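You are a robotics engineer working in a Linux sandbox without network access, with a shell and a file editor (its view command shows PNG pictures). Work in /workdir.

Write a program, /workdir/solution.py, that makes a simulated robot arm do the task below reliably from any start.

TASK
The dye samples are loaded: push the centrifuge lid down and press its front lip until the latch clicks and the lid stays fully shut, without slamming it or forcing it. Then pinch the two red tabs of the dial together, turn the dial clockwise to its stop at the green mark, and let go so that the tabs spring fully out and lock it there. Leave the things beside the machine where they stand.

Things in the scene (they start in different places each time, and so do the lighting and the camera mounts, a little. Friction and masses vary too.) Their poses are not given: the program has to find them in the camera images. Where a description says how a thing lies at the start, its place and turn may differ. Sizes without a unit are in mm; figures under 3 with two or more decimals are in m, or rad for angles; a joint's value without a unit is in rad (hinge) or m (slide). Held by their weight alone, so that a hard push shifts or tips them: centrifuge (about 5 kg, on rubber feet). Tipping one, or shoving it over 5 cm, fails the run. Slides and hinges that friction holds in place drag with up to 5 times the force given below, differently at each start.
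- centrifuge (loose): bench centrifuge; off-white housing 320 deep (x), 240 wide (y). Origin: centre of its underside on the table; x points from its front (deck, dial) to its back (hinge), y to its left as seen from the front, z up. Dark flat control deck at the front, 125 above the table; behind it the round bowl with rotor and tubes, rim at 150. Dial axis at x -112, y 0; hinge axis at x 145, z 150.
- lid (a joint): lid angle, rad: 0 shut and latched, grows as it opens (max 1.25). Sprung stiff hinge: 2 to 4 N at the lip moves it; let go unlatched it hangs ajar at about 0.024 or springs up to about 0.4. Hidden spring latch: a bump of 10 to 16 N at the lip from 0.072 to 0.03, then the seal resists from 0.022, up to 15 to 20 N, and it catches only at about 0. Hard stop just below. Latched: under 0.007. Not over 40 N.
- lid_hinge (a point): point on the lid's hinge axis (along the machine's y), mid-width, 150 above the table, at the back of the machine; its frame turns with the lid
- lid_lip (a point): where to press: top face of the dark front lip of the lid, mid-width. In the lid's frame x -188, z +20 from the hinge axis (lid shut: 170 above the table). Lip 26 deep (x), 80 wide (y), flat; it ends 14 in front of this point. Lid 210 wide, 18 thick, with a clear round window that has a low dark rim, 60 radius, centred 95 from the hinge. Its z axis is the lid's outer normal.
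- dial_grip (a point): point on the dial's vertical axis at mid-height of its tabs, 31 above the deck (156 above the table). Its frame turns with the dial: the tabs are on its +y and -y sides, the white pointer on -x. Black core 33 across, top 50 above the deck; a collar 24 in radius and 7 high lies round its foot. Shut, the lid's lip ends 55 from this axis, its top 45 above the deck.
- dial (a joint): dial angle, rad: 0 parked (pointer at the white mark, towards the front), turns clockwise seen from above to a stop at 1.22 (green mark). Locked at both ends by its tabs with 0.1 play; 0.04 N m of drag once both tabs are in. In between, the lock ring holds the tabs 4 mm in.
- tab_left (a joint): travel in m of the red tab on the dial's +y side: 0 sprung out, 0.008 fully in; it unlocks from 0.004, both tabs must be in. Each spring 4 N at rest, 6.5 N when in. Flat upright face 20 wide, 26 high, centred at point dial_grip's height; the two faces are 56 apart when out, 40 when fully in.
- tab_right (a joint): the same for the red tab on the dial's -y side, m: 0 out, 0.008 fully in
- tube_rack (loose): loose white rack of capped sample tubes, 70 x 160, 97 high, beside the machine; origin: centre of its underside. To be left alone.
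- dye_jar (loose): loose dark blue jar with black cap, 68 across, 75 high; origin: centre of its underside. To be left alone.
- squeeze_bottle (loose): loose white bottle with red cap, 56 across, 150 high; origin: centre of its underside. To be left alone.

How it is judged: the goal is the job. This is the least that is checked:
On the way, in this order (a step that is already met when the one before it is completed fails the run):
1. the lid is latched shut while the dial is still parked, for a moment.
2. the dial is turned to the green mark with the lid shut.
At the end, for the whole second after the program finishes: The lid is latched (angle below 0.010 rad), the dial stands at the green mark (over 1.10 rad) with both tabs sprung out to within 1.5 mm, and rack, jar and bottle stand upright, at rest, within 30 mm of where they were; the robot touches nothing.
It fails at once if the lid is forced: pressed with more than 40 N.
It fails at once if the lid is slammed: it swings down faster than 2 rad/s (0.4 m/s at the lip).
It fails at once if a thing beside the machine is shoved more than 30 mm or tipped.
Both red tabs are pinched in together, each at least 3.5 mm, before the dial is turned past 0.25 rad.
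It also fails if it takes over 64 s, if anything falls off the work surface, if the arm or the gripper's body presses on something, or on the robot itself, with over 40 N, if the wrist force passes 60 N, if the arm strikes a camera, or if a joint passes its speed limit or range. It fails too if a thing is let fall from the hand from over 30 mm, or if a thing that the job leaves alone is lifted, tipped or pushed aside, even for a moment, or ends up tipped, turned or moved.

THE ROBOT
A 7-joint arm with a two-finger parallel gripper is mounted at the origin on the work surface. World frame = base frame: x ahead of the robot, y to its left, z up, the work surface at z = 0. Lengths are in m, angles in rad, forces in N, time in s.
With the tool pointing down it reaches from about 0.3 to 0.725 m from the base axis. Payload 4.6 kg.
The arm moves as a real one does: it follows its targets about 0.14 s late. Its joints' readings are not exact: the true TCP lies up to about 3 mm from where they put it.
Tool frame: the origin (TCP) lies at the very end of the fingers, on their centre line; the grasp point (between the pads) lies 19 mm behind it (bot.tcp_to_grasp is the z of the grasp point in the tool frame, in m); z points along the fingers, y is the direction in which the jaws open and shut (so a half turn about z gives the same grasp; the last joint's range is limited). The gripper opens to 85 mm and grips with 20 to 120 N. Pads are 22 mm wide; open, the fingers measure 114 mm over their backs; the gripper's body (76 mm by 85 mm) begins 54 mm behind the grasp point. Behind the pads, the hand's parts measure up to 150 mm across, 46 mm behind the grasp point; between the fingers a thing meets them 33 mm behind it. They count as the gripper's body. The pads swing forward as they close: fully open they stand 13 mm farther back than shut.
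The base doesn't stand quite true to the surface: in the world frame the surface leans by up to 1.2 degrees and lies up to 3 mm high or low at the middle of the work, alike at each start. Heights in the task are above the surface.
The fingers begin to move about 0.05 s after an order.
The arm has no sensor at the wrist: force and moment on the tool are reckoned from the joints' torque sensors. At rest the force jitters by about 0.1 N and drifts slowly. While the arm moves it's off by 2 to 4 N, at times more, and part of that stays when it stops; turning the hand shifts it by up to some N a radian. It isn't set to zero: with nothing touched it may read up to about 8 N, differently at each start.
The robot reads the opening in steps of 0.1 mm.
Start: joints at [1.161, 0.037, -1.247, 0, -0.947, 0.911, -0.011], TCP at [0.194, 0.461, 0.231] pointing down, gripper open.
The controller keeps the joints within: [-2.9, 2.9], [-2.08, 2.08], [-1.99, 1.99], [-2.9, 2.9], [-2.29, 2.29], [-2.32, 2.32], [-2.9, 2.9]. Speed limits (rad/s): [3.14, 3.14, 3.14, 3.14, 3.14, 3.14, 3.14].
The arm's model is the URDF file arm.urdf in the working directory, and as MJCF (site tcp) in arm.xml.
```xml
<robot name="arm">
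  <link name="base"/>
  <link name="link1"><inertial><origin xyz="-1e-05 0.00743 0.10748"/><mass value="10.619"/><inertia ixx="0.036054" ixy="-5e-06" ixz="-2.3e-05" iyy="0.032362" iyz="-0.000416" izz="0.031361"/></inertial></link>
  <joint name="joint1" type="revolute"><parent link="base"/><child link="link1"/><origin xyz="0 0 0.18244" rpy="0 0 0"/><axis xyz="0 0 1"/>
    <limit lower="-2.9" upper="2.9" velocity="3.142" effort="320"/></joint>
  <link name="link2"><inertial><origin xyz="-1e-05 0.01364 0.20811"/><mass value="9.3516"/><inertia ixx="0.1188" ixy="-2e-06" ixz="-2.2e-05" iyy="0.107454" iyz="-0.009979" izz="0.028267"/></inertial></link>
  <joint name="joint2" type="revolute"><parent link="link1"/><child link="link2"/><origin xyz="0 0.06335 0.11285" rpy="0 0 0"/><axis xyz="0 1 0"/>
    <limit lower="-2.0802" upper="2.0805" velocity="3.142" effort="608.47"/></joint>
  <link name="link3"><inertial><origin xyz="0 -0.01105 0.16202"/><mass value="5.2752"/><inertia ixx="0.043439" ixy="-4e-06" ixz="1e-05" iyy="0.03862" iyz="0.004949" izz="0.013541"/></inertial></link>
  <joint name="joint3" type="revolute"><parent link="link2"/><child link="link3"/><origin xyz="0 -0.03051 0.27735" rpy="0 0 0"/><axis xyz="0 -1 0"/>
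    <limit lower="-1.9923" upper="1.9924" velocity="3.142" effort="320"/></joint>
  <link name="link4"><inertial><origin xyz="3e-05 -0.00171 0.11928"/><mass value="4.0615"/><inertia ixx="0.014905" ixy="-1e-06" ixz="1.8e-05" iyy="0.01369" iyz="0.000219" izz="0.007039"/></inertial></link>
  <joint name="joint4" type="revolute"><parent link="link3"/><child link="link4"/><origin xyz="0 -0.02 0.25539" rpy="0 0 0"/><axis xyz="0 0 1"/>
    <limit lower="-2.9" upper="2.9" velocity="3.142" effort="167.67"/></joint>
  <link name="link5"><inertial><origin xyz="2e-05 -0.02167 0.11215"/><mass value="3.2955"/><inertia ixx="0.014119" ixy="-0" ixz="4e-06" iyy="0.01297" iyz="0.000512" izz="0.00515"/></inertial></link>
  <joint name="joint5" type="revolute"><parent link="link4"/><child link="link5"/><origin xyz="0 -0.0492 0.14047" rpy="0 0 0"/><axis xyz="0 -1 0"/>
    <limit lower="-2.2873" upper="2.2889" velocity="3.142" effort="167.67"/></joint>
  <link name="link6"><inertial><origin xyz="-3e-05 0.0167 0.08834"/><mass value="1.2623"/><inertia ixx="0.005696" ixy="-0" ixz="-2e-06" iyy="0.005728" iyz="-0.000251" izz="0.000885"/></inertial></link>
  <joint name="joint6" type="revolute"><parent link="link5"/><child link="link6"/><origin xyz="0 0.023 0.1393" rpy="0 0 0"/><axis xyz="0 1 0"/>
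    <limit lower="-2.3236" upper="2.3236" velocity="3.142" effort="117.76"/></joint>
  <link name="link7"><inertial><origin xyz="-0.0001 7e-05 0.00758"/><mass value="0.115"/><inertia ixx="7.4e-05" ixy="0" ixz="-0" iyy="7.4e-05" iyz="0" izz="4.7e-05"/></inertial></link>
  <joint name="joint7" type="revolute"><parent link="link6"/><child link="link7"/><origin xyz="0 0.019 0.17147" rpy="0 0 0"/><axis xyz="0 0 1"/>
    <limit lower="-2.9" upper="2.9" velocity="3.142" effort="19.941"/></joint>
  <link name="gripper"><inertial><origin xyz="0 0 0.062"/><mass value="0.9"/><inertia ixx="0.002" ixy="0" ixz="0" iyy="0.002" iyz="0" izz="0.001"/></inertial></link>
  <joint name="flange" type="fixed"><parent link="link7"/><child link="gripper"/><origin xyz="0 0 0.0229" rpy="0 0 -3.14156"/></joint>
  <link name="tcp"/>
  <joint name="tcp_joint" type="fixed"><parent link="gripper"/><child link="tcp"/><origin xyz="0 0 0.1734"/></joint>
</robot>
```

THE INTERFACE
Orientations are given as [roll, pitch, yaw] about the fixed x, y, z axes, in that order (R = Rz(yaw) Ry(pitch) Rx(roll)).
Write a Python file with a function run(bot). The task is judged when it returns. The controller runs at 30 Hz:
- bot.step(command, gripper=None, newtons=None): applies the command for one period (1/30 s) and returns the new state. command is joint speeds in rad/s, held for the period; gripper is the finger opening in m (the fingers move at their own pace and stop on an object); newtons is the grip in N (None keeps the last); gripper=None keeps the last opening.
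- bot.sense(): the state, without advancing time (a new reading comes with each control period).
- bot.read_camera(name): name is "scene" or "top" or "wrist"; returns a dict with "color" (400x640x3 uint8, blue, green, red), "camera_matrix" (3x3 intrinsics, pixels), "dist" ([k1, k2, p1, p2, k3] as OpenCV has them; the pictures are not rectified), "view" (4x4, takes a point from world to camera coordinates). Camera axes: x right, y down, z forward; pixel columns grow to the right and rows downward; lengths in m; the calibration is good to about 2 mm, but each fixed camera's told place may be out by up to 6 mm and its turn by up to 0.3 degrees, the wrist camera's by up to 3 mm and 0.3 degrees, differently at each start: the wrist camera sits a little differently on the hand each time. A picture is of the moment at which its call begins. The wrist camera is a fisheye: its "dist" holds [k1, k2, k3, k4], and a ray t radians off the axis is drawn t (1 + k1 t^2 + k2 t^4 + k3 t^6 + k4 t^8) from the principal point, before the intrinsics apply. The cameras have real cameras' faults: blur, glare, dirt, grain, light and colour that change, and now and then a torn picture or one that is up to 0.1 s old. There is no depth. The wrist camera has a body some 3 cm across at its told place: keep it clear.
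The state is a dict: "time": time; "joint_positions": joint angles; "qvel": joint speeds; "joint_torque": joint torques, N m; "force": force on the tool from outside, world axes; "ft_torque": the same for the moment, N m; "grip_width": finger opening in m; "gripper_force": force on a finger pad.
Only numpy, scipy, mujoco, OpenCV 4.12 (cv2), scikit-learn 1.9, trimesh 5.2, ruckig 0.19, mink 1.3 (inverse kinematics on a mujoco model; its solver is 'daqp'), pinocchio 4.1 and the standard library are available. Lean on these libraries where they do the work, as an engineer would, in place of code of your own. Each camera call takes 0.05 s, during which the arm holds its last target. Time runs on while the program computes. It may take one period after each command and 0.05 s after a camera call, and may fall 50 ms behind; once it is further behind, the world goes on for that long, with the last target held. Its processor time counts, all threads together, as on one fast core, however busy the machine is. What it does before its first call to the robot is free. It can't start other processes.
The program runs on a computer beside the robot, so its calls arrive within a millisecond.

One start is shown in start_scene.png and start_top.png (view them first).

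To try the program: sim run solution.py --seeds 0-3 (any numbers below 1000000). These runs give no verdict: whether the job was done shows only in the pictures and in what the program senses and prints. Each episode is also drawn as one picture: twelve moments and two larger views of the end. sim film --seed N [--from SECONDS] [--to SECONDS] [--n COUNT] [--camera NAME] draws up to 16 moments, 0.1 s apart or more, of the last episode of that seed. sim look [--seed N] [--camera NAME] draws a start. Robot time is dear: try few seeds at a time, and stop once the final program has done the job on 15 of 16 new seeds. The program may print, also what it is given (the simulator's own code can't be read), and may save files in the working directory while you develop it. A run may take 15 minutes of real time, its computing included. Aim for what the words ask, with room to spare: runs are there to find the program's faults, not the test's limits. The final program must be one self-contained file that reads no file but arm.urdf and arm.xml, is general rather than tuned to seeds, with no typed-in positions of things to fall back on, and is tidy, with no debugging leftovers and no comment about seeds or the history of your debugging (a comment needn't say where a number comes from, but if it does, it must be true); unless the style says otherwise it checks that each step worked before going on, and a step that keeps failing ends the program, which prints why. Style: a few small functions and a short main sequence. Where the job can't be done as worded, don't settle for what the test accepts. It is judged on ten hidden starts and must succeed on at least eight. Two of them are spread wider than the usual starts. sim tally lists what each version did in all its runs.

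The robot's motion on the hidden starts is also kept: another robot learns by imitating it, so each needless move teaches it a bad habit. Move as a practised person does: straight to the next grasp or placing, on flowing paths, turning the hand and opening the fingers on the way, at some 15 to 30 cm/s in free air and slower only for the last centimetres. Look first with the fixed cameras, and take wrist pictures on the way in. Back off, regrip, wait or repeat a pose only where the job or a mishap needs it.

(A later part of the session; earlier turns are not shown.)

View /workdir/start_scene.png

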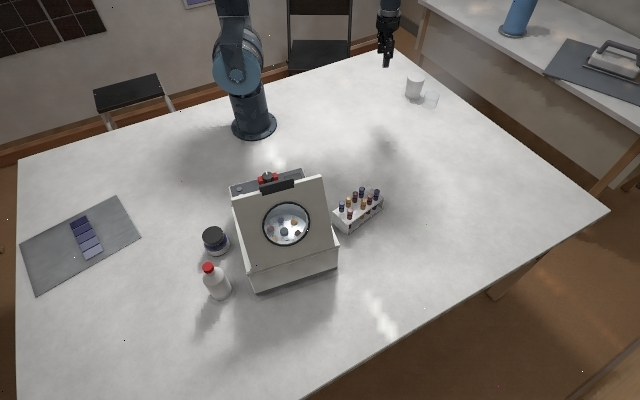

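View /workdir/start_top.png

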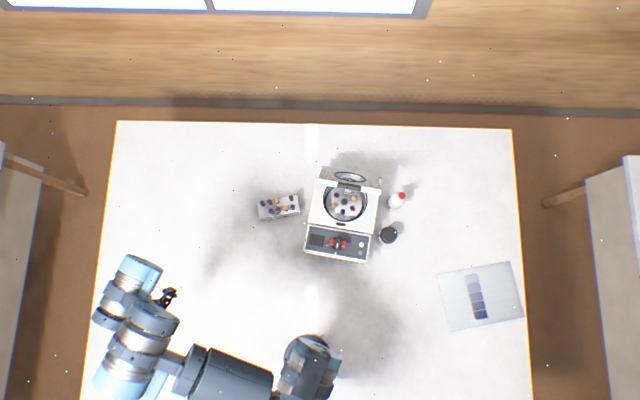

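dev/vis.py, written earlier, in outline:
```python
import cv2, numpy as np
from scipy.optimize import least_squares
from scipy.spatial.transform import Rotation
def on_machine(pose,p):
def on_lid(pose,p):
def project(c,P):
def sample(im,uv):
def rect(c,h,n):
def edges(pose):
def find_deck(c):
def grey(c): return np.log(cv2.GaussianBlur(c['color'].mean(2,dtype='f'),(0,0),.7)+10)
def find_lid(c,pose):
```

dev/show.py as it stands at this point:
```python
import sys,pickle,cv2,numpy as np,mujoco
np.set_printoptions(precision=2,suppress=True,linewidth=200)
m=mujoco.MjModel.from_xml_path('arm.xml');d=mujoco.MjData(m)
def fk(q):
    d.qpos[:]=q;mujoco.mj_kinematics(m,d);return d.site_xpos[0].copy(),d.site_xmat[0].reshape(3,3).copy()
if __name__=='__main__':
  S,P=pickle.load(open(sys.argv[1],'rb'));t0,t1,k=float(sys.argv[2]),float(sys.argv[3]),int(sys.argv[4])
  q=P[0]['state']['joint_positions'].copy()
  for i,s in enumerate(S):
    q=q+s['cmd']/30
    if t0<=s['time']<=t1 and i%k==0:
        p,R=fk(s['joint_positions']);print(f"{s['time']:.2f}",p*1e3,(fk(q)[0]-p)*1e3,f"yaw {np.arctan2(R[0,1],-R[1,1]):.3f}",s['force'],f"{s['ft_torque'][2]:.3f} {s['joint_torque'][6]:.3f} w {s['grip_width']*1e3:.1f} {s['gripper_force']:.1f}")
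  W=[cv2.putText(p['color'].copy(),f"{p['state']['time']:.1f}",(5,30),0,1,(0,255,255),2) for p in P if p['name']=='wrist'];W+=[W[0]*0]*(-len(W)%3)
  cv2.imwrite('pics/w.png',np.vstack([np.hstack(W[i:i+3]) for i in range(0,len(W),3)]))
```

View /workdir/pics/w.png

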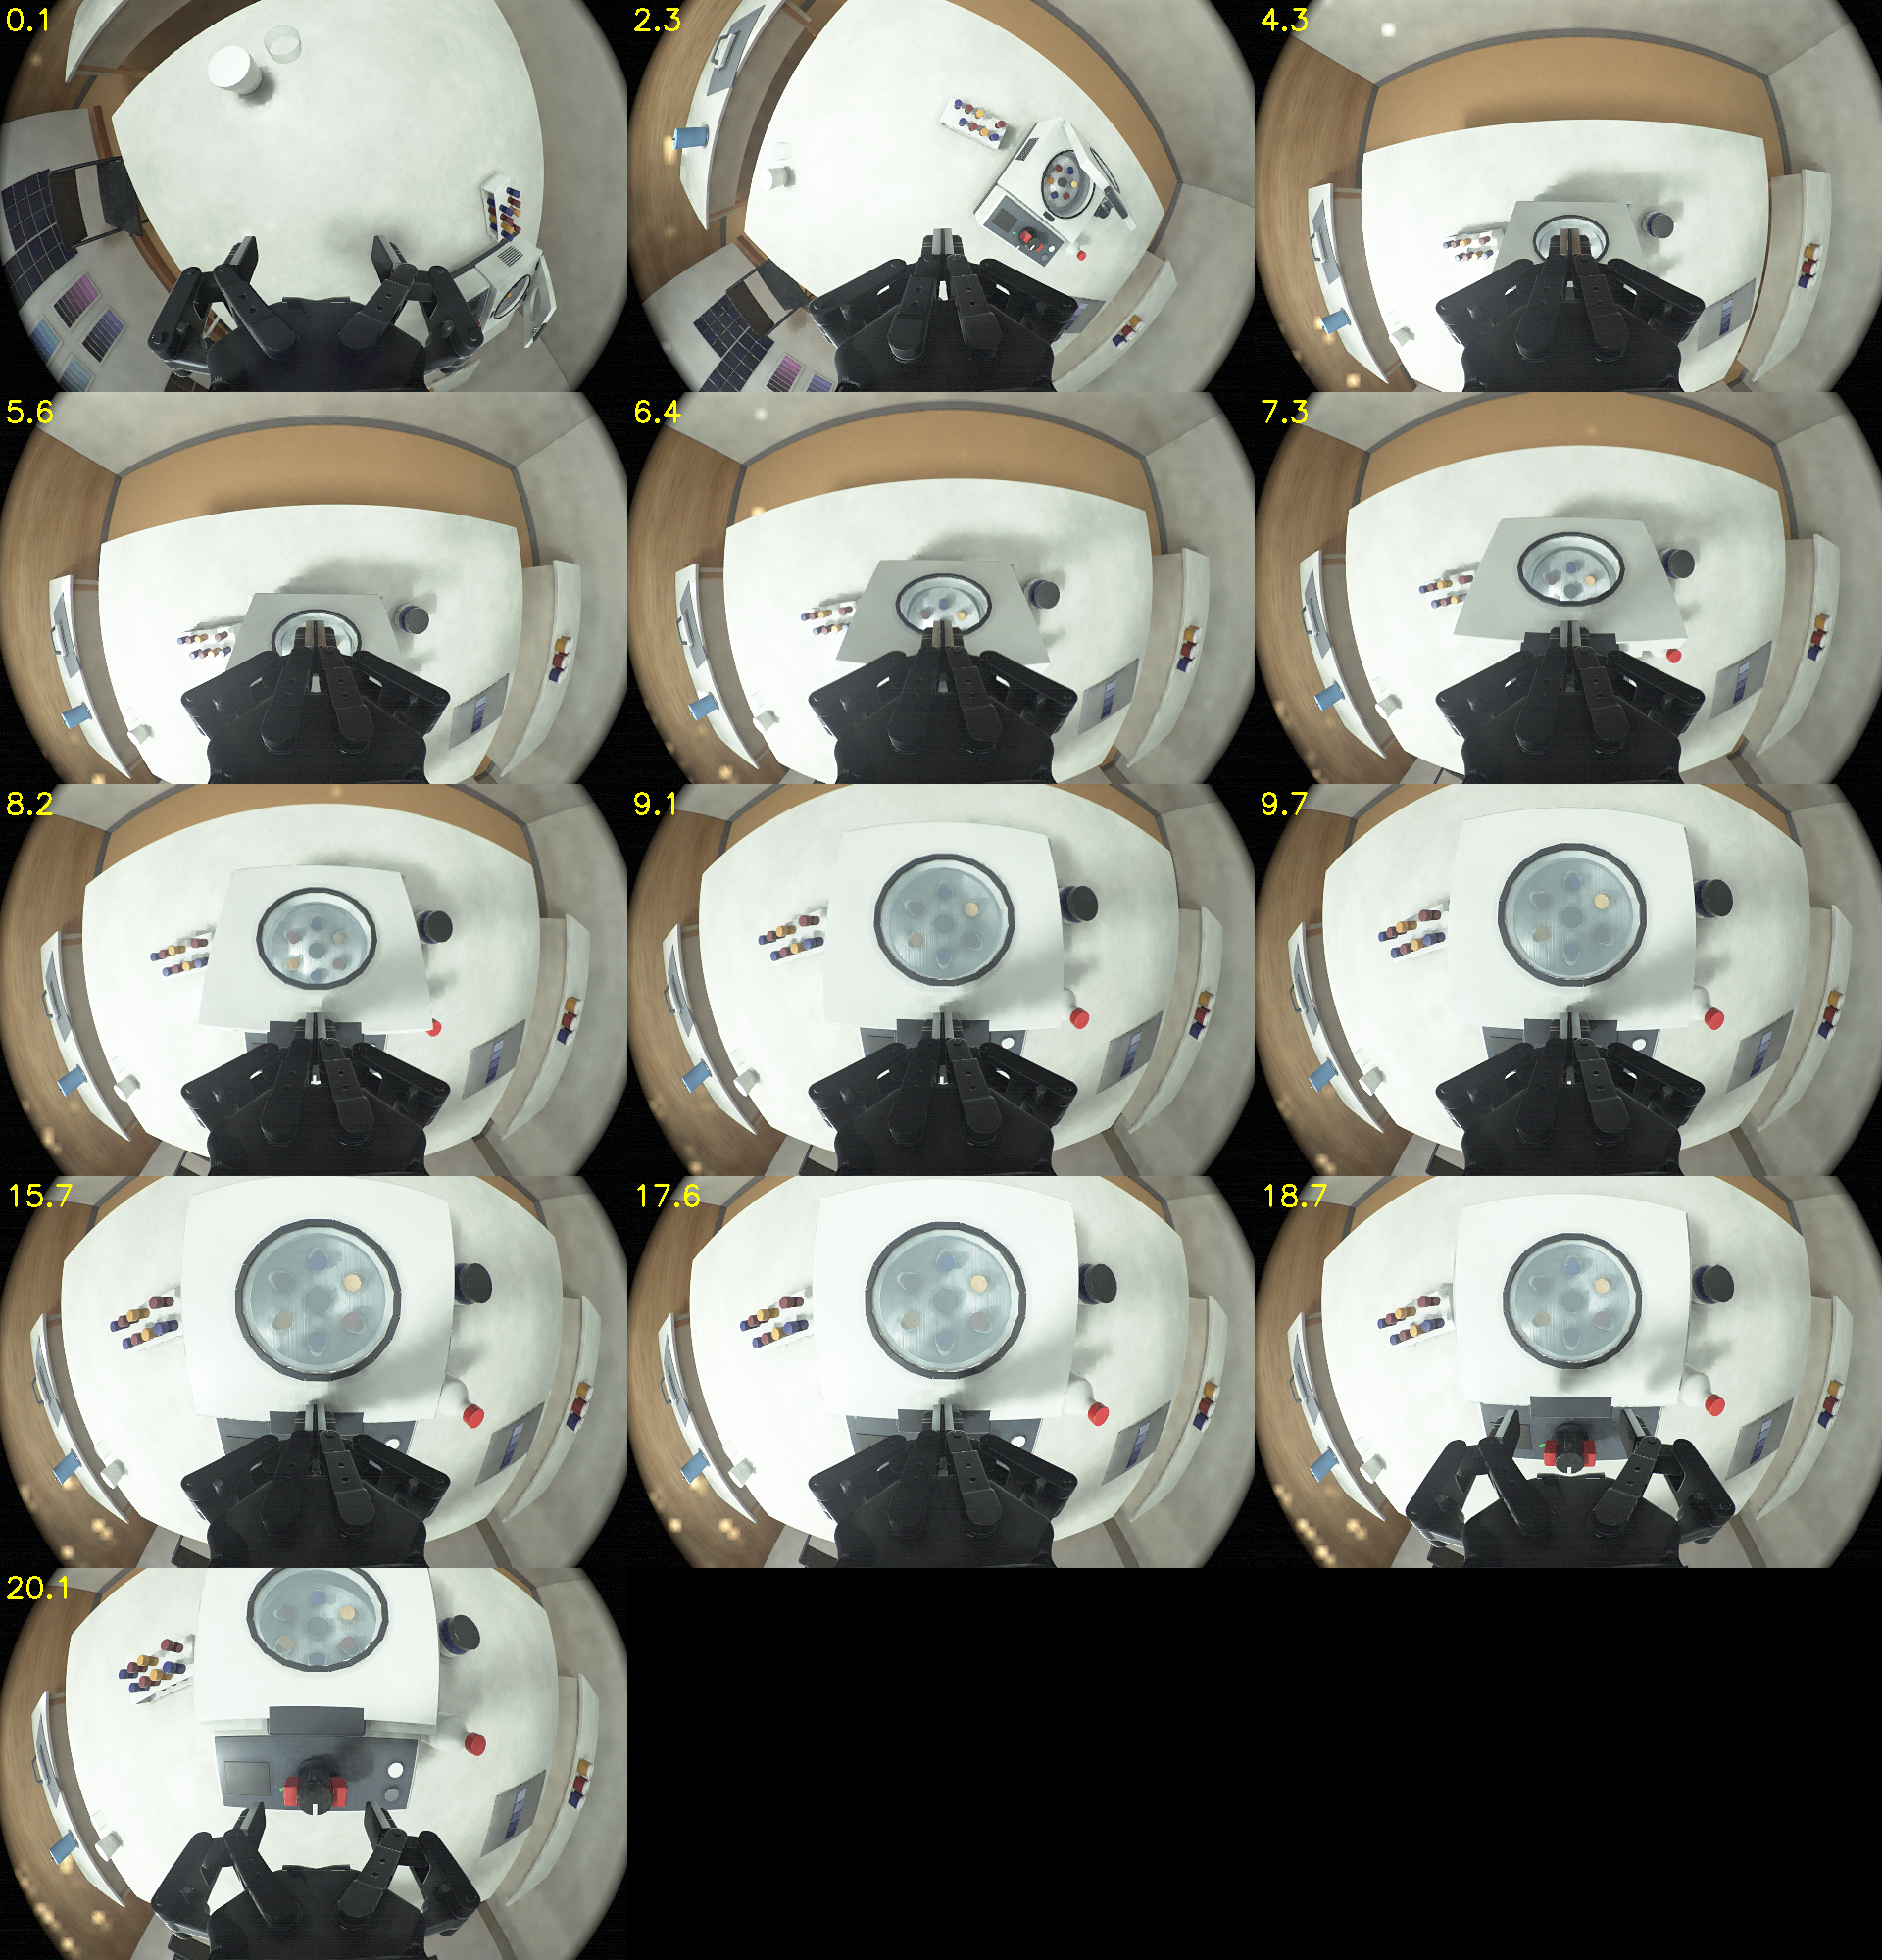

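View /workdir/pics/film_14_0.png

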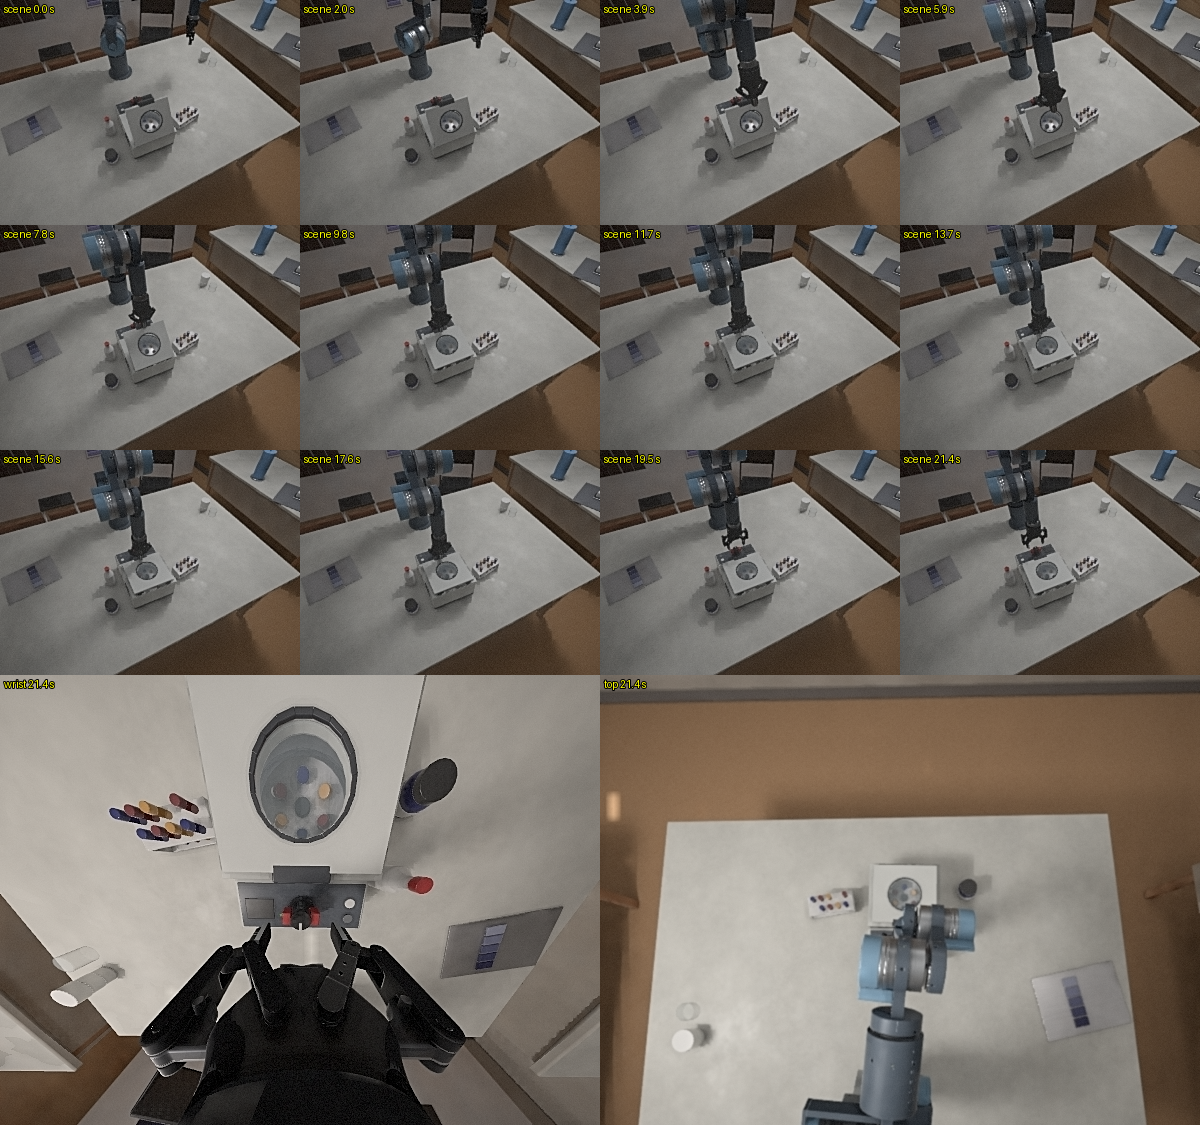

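```bash
cd /workdir; cat > dev/geo.py <<'E'
import sys;sys.path.insert(0,'dev')
from vis import *
from show import fk
import pickle,glob
np.set_printoptions(precision=4,suppress=True,linewidth=200)
def fit(pics,outline,guess,sigma,reaches):
    x=np.array(guess,float);G=[cv2.GaussianBlur(c['color'].mean(2,dtype='f'),(0,0),.7) for c in pics]
    for R in reaches:
        F=[]
        for c,g in zip(pics,G):
            uv,o=project(c,outline(x));n=o-uv;n/=np.linalg.norm(n,axis=1,keepdims=True)
            s=np.arange(-R,R+.01,.25);L=uv[:,None]+n[:,None]*s[:,None]
            d=sample(g,L+n[:,None]*.75)-sample(g,L-n[:,None]*.75)
            k=d.argmax(1);ok=(d.max(1)>6)&(k>0)&(k<len(s)-1)
            F.append((L[np.arange(len(k)),k],n*ok[:,None]))
        def res(y): return np.concatenate([((project(c,outline(y)[0])-t)*n).sum(1) for c,(t,n) in zip(pics,F)]+[(y-guess)/sigma])
        r=least_squares(res,x,x_scale=sigma,loss='cauchy',f_scale=max(.5,R/5));x=r.x
    return x,r.fun
def seg(a,b,out,n=8):
    p=np.linspace(a,b,n+2)[1:-1];return np.stack([p,p+np.array(out)*.001])
if __name__=='__main__':
  # mean finger picture
  W=[pickle.load(open(f,'rb')) for f in sorted(glob.glob('data/cap*'))]
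  def fingers(x):
    w,z,h,th=.0427,-.013,.011,.0065;E=[]
    for s in (-1,1):
        E+=[seg([h,s*w,z],[h,s*(w+th),z],[0,0,1],4),seg([h,s*w,z],[-h,s*w,z],[0,-s,0],6),seg([-h,s*w,z],[-h,s*w,z-.03],[0,-s,0])]
    return np.concatenate(E,1)+x[:3]
  ims=[];X=[]
  for d in W:
    p,R=fk(d['s']['joint_positions']);T=np.eye(4);T[:3,:3]=R;T[:3,3]=p
    c=dict(d['wrist'][0]);c['view']=c['view']@T
    x,r=fit([c],fingers,np.zeros(3),np.ones(3)*.003,(7,3,2));print(x*1e3,np.abs(r).mean(),(r==0).sum());X.append(x)
    ims.append(draw(c,x,6,fingers)[0][225*6:295*6,225*6:415*6])
  print(np.mean(X,0)*1e3)
  cv2.imwrite('pics/w.png',np.vstack(ims[:3]))
  out=[]
  for f in sorted(glob.glob('data/log*')):
    S,P=pickle.load(open(f,'rb'));p,_=find_deck(P[0])
    c=P[2];pp,R=fk(c['state']['joint_positions']);T=np.eye(4);T[:3,:3]=R;T[:3,3]=pp
    x,_=fit([dict(c,view=c['view']@T)],fingers,np.zeros(3),np.ones(3)*.003,(7,3,2));print('hand',x,'top',p)
    for c in P[2:]:
        pp,R=fk(c['state']['joint_positions']);T=np.eye(4);T[:3,3]=R@x;c['view']=c['view']@T
    def model(y):
        ring=np.stack([u*r+[-.095,0,.020] for r in (y[5],y[5]+.001)]);lip=seg([y[6],-.04,.02],[y[6],.04,.02],[1,0,0],12)
        D=rect([y[7],0,y[10]],y[8:10],(20,10));q=np.r_[y[:4],0]
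        return np.concatenate([on_machine(q,D.reshape(-1,3)).reshape(2,-1,3),on_lid(q,np.concatenate([ring,lip],1).reshape(-1,3)).reshape(2,-1,3)],1)
    y,r=fit(P[-4:],model,np.r_[p,.06,-.176,-.112,.043,.112,.125],np.r_[.02,.02,.02,.05,np.ones(7)*.01],(12,6,3,2));print(y,np.abs(r).mean())
    for z in (.17,.125):
        X,Y=np.meshgrid(np.arange(.16,-.18,-.0004),np.arange(.13,-.13,-.0004),indexing='ij');im=sample(P[-1]['color'],project(P[-1],on_machine(y,np.stack([X,Y,0*X+z],-1).reshape(-1,3))).reshape(X.shape+(2,)))
        for xx in (.05,-.031,-.057,-.112): cv2.line(im,(0,int((.16-xx)/.0004)),(650,int((.16-xx)/.0004)),(0,255,0),1)
        for yy in (-.04,-.028,0,.028,.04): cv2.line(im,(int((.13-yy)/.0004),0),(int((.13-yy)/.0004),850),(0,255,0),1)
        out.append(im)
  cv2.imwrite('pics/avg.png',np.hstack([out[0],out[2],out[3]]))
E
python dev/geo.py; python dev/show.py data/log_1799216381.092.pkl 12.4 17.8 3; python dev/geo.py >/dev/null
```

View /workdir/pics/w.png

View /workdir/pics/avg.png

```text
[ 0.0705 -0.3742 -5.3357] 0.5721882342709936 0
[-2.8353 -0.1112 -3.4772] 0.4530478421286354 0
[-1.5379  0.5872 -4.9328] 0.5929769343879362 0
[-1.6286 -2.5919 -4.118 ] 0.5355048811789652 0
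[ 1.4249 -0.1553 -1.7243] 0.6003572234458232 1
[-0.2754 -0.817  -0.3555] 0.6060161287895527 0
[-0.3041 -1.3908 -4.2263] 0.5796810838035298 0
[-0.0514  0.4909 -6.1627] 0.5895554958414768 0
[-0.2013  0.7075 -4.4846] 0.5051725427836518 0
[-0.92   -1.5957 -4.3315] 0.46025940064327076 0
[-2.2577  0.2514 -2.5799] 0.5066180442293154 0
[-2.434  -2.6513 -1.6563] 0.5916425574724382 0
[-0.9125 -0.6375 -3.6154]
hand [-0.0015 -0.0025 -0.0042] top [ 0.5918  0.0593  0.     -0.06    0.    ]
[ 0.5983  0.0498 -0.0049 -0.038  -0.      0.058  -0.1789 -0.1059  0.042   0.1078  0.1326] 0.3533569617419067
hand [-0.0016  0.0006 -0.0046] top [ 0.564  -0.0482  0.     -0.02    0.    ]
[ 0.5612 -0.0504 -0.0029 -0.0285  0.      0.0578 -0.1788 -0.1031  0.0409  0.1047  0.1378] 0.3601964456425354
12.42 [554.13  61.51 182.54] [-0.15  0.04 -0.89] yaw -0.060 [-1.82 -4.01  2.88] -0.339 -0.547 w 0.0 1.4
12.52 [554.04  61.52 181.96] [-0.19  0.04 -0.89] yaw -0.060 [-2.19 -3.8   3.47] -0.330 -0.549 w 0.0 1.4
12.62 [553.95  61.51 181.38] [-0.22  0.06 -0.91] yaw -0.060 [-2.3  -3.62  3.68] -0.303 -0.543 w 0.0 1.4
12.72 [553.87  61.52 180.82] [-0.26  0.06 -0.94] yaw -0.060 [-2.71 -3.76  5.32] -0.304 -0.532 w 0.0 2.2
12.82 [553.86  61.51 180.48] [-0.37  0.07 -1.18] yaw -0.060 [-3.57 -3.84  9.1 ] -0.304 -0.588 w 0.0 4.0
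12.92 [553.83  61.52 180.16] [-0.45  0.07 -1.46] yaw -0.060 [-4.   -3.96 11.04] -0.300 -0.519 w 0.0 5.0
13.02 [553.76  61.52 179.66] [-0.5   0.08 -1.54] yaw -0.060 [-3.94 -4.44 11.48] -0.320 -0.540 w 0.0 5.2
13.12 [553.65  61.5  179.09] [-0.5   0.11 -1.57] yaw -0.060 [-3.93 -4.3  11.68] -0.313 -0.469 w 0.0 5.3
13.22 [553.56  61.5  178.52] [-0.52  0.11 -1.59] yaw -0.060 [-4.23 -4.5  12.28] -0.318 -0.548 w 0.0 5.5
13.32 [553.47  61.52 177.97] [-0.55  0.1  -1.63] yaw -0.060 [-4.02 -4.13 12.62] -0.283 -0.483 w 0.0 5.7
13.42 [553.41  61.48 177.41] [-0.59  0.14 -1.66] yaw -0.060 [-3.92 -4.45 13.09] -0.302 -0.531 w 0.0 5.8
13.52 [553.3   61.48 176.83] [-0.58  0.15 -1.68] yaw -0.060 [-3.75 -4.06 13.56] -0.262 -0.480 w 0.0 6.0
13.62 [553.22  61.49 176.27] [-0.61  0.15 -1.71] yaw -0.060 [-3.84 -4.37 13.39] -0.281 -0.463 w 0.0 6.1
13.72 [553.14  61.49 175.72] [-0.64  0.16 -1.75] yaw -0.060 [-3.85 -4.23 13.65] -0.257 -0.449 w 0.0 6.3
13.82 [553.06  61.49 175.14] [-0.65  0.16 -1.76] yaw -0.060 [-3.35 -4.17 13.48] -0.241 -0.481 w 0.0 6.4
13.92 [552.98  61.48 174.54] [-0.67  0.18 -1.76] yaw -0.060 [-3.59 -3.9  12.41] -0.227 -0.432 w 0.0 6.1
14.02 [552.86  61.46 173.87] [-0.64  0.21 -1.68] yaw -0.060 [-2.9  -4.   10.12] -0.220 -0.415 w 0.0 4.9
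14.12 [552.72  61.45 173.05] [-0.61  0.22 -1.46] yaw -0.060 [-2.25 -3.92  7.69] -0.217 -0.408 w 0.0 3.6
14.22 [552.64  61.48 172.35] [-0.61  0.19 -1.35] yaw -0.060 [-1.58 -3.82  7.48] -0.191 -0.421 w 0.0 3.6
14.32 [552.58  61.44 171.82] [-0.65  0.24 -1.42] yaw -0.060 [-2.4  -4.03  9.02] -0.213 -0.457 w 0.0 4.3
14.42 [552.53  61.43 171.33] [-0.69  0.26 -1.53] yaw -0.060 [-2.83 -4.19 10.18] -0.222 -0.459 w 0.0 4.9
14.52 [552.47  61.45 170.81] [-0.72  0.24 -1.59] yaw -0.060 [-3.18 -4.16 10.54] -0.229 -0.459 w 0.0 5.2
14.62 [552.4   61.43 170.25] [-0.74  0.27 -1.63] yaw -0.060 [-3.09 -4.06 11.37] -0.209 -0.446 w 0.0 5.7
14.72 [552.33  61.4  169.61] [-0.75  0.3  -1.57] yaw -0.060 [-2.98 -4.15 12.28] -0.204 -0.396 w 0.0 5.9
14.82 [552.25  61.38 168.96] [-0.75  0.32 -1.51] yaw -0.060 [-3.2  -4.31 13.41] -0.207 -0.402 w 0.0 6.6
14.92 [552.18  61.41 168.32] [-0.76  0.3  -1.46] yaw -0.060 [-3.69 -3.73 13.96] -0.185 -0.398 w 0.0 6.8
15.02 [552.11  61.39 167.74] [-0.78  0.33 -1.47] yaw -0.060 [-4.43 -4.44 18.84] -0.223 -0.386 w 0.0 9.3
15.12 [552.1   61.39 167.38] [-0.84  0.33 -1.7 ] yaw -0.060 [-5.49 -4.63 20.69] -0.257 -0.447 w 0.0 10.1
15.22 [552.06  61.38 166.94] [-0.88  0.34 -1.85] yaw -0.060 [-5.62 -4.56 22.1 ] -0.243 -0.391 w 0.0 10.9
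15.32 [552.01  61.39 166.48] [-0.9   0.34 -1.98] yaw -0.060 [-6.15 -4.46 23.42] -0.236 -0.392 w 0.0 11.8
15.42 [551.99  61.37 166.04] [-0.96  0.37 -2.13] yaw -0.060 [-6.52 -4.65 25.36] -0.242 -0.387 w 0.0 12.6
15.52 [551.94  61.39 165.58] [-0.98  0.35 -2.27] yaw -0.060 [-7.18 -4.88 27.99] -0.256 -0.429 w 0.0 14.0
15.62 [551.95  61.36 165.29] [-0.98  0.38 -1.98] yaw -0.060 [-8.19 -4.96 30.7 ] -0.272 -0.370 w 0.0 15.5
15.72 [551.92  61.38 165.2 ] [-0.95  0.36 -1.89] yaw -0.060 [-8.5  -4.93 31.29] -0.268 -0.381 w 0.0 15.8
15.82 [551.91  61.38 165.18] [-0.95  0.36 -1.86] yaw -0.060 [-8.67 -4.92 31.34] -0.265 -0.360 w 0.0 15.8
15.92 [551.92  61.38 165.19] [-0.95  0.36 -1.88] yaw -0.060 [-8.76 -4.84 31.44] -0.266 -0.375 w 0.0 15.8
16.02 [551.93  61.36 165.19] [-0.96  0.38 -1.88] yaw -0.060 [-8.78 -4.92 31.43] -0.270 -0.387 w 0.0 15.8
16.17 [551.94  61.37 165.19] [-0.9   0.36 -1.28] yaw -0.060 [-8.8  -4.93 31.46] -0.278 -0.438 w 0.0 15.8
16.27 [551.92  61.37 165.19] [-0.81  0.36 -0.69] yaw -0.060 [-8.91 -4.92 31.44] -0.270 -0.390 w 0.0 15.8
16.37 [551.95  61.38 165.34] [-0.76  0.35 -0.25] yaw -0.060 [-8.89 -5.21 27.24] -0.291 -0.435 w 0.0 13.7
16.47 [551.97  61.37 165.78] [-0.72  0.35 -0.1 ] yaw -0.060 [-7.94 -5.2  22.9 ] -0.299 -0.460 w 0.0 11.6
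16.57 [552.04  61.39 166.34] [-0.7   0.33 -0.07] yaw -0.060 [-7.85 -5.15 20.83] -0.297 -0.480 w 0.0 10.6
16.67 [552.06  61.39 166.78] [-0.64  0.32  0.08] yaw -0.060 [-7.75 -4.92 19.26] -0.289 -0.457 w 0.0 9.8
16.77 [552.12  61.39 167.27] [-0.62  0.32  0.18] yaw -0.060 [-7.47 -5.11 17.59] -0.302 -0.482 w 0.0 9.0
16.87 [552.19  61.39 167.75] [-0.61  0.31  0.29] yaw -0.060 [-7.1  -4.92 15.86] -0.286 -0.447 w 0.0 8.2
16.97 [552.17  61.41 167.97] [-0.51  0.29  0.66] yaw -0.060 [-5.84 -5.    9.76] -0.316 -0.494 w 0.0 5.1
17.07 [552.18  61.41 168.17] [-0.43  0.28  1.05] yaw -0.060 [-4.56 -4.54  4.61] -0.313 -0.484 w 0.0 2.6
17.17 [551.99  61.51 168.35] [-0.15  0.17  1.45] yaw -0.060 [-5.54 -1.9   0.05] -0.291 -0.506 w 0.0 0.1
17.27 [551.83  61.76 168.95] [ 0.1  -0.08  1.45] yaw -0.060 [-5.78 -1.63 -0.44] -0.297 -0.535 w 0.0 0.0
17.37 [551.97  61.77 169.69] [ 0.05 -0.1   1.3 ] yaw -0.060 [-5.3  -1.74 -0.91] -0.284 -0.451 w 0.0 0.0
17.47 [552.01  61.76 170.18] [ 0.04 -0.09  1.01] yaw -0.060 [-5.36 -1.67 -0.73] -0.291 -0.432 w 0.0 0.0
17.57 [552.1   61.75 170.7 ] [-0.05 -0.08  0.49] yaw -0.060 [-5.54 -1.74 -0.79] -0.294 -0.431 w 0.0 0.0
17.67 [552.16  61.81 170.99] [-0.11 -0.14  0.2 ] yaw -0.060 [-5.59 -1.58 -0.94] -0.288 -0.404 w 0.0 0.0
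17.77 [552.17  61.78 171.13] [-0.11 -0.11  0.07] yaw -0.060 [-5.62 -1.41 -0.97] -0.265 -0.377 w 0.0 0.0
```

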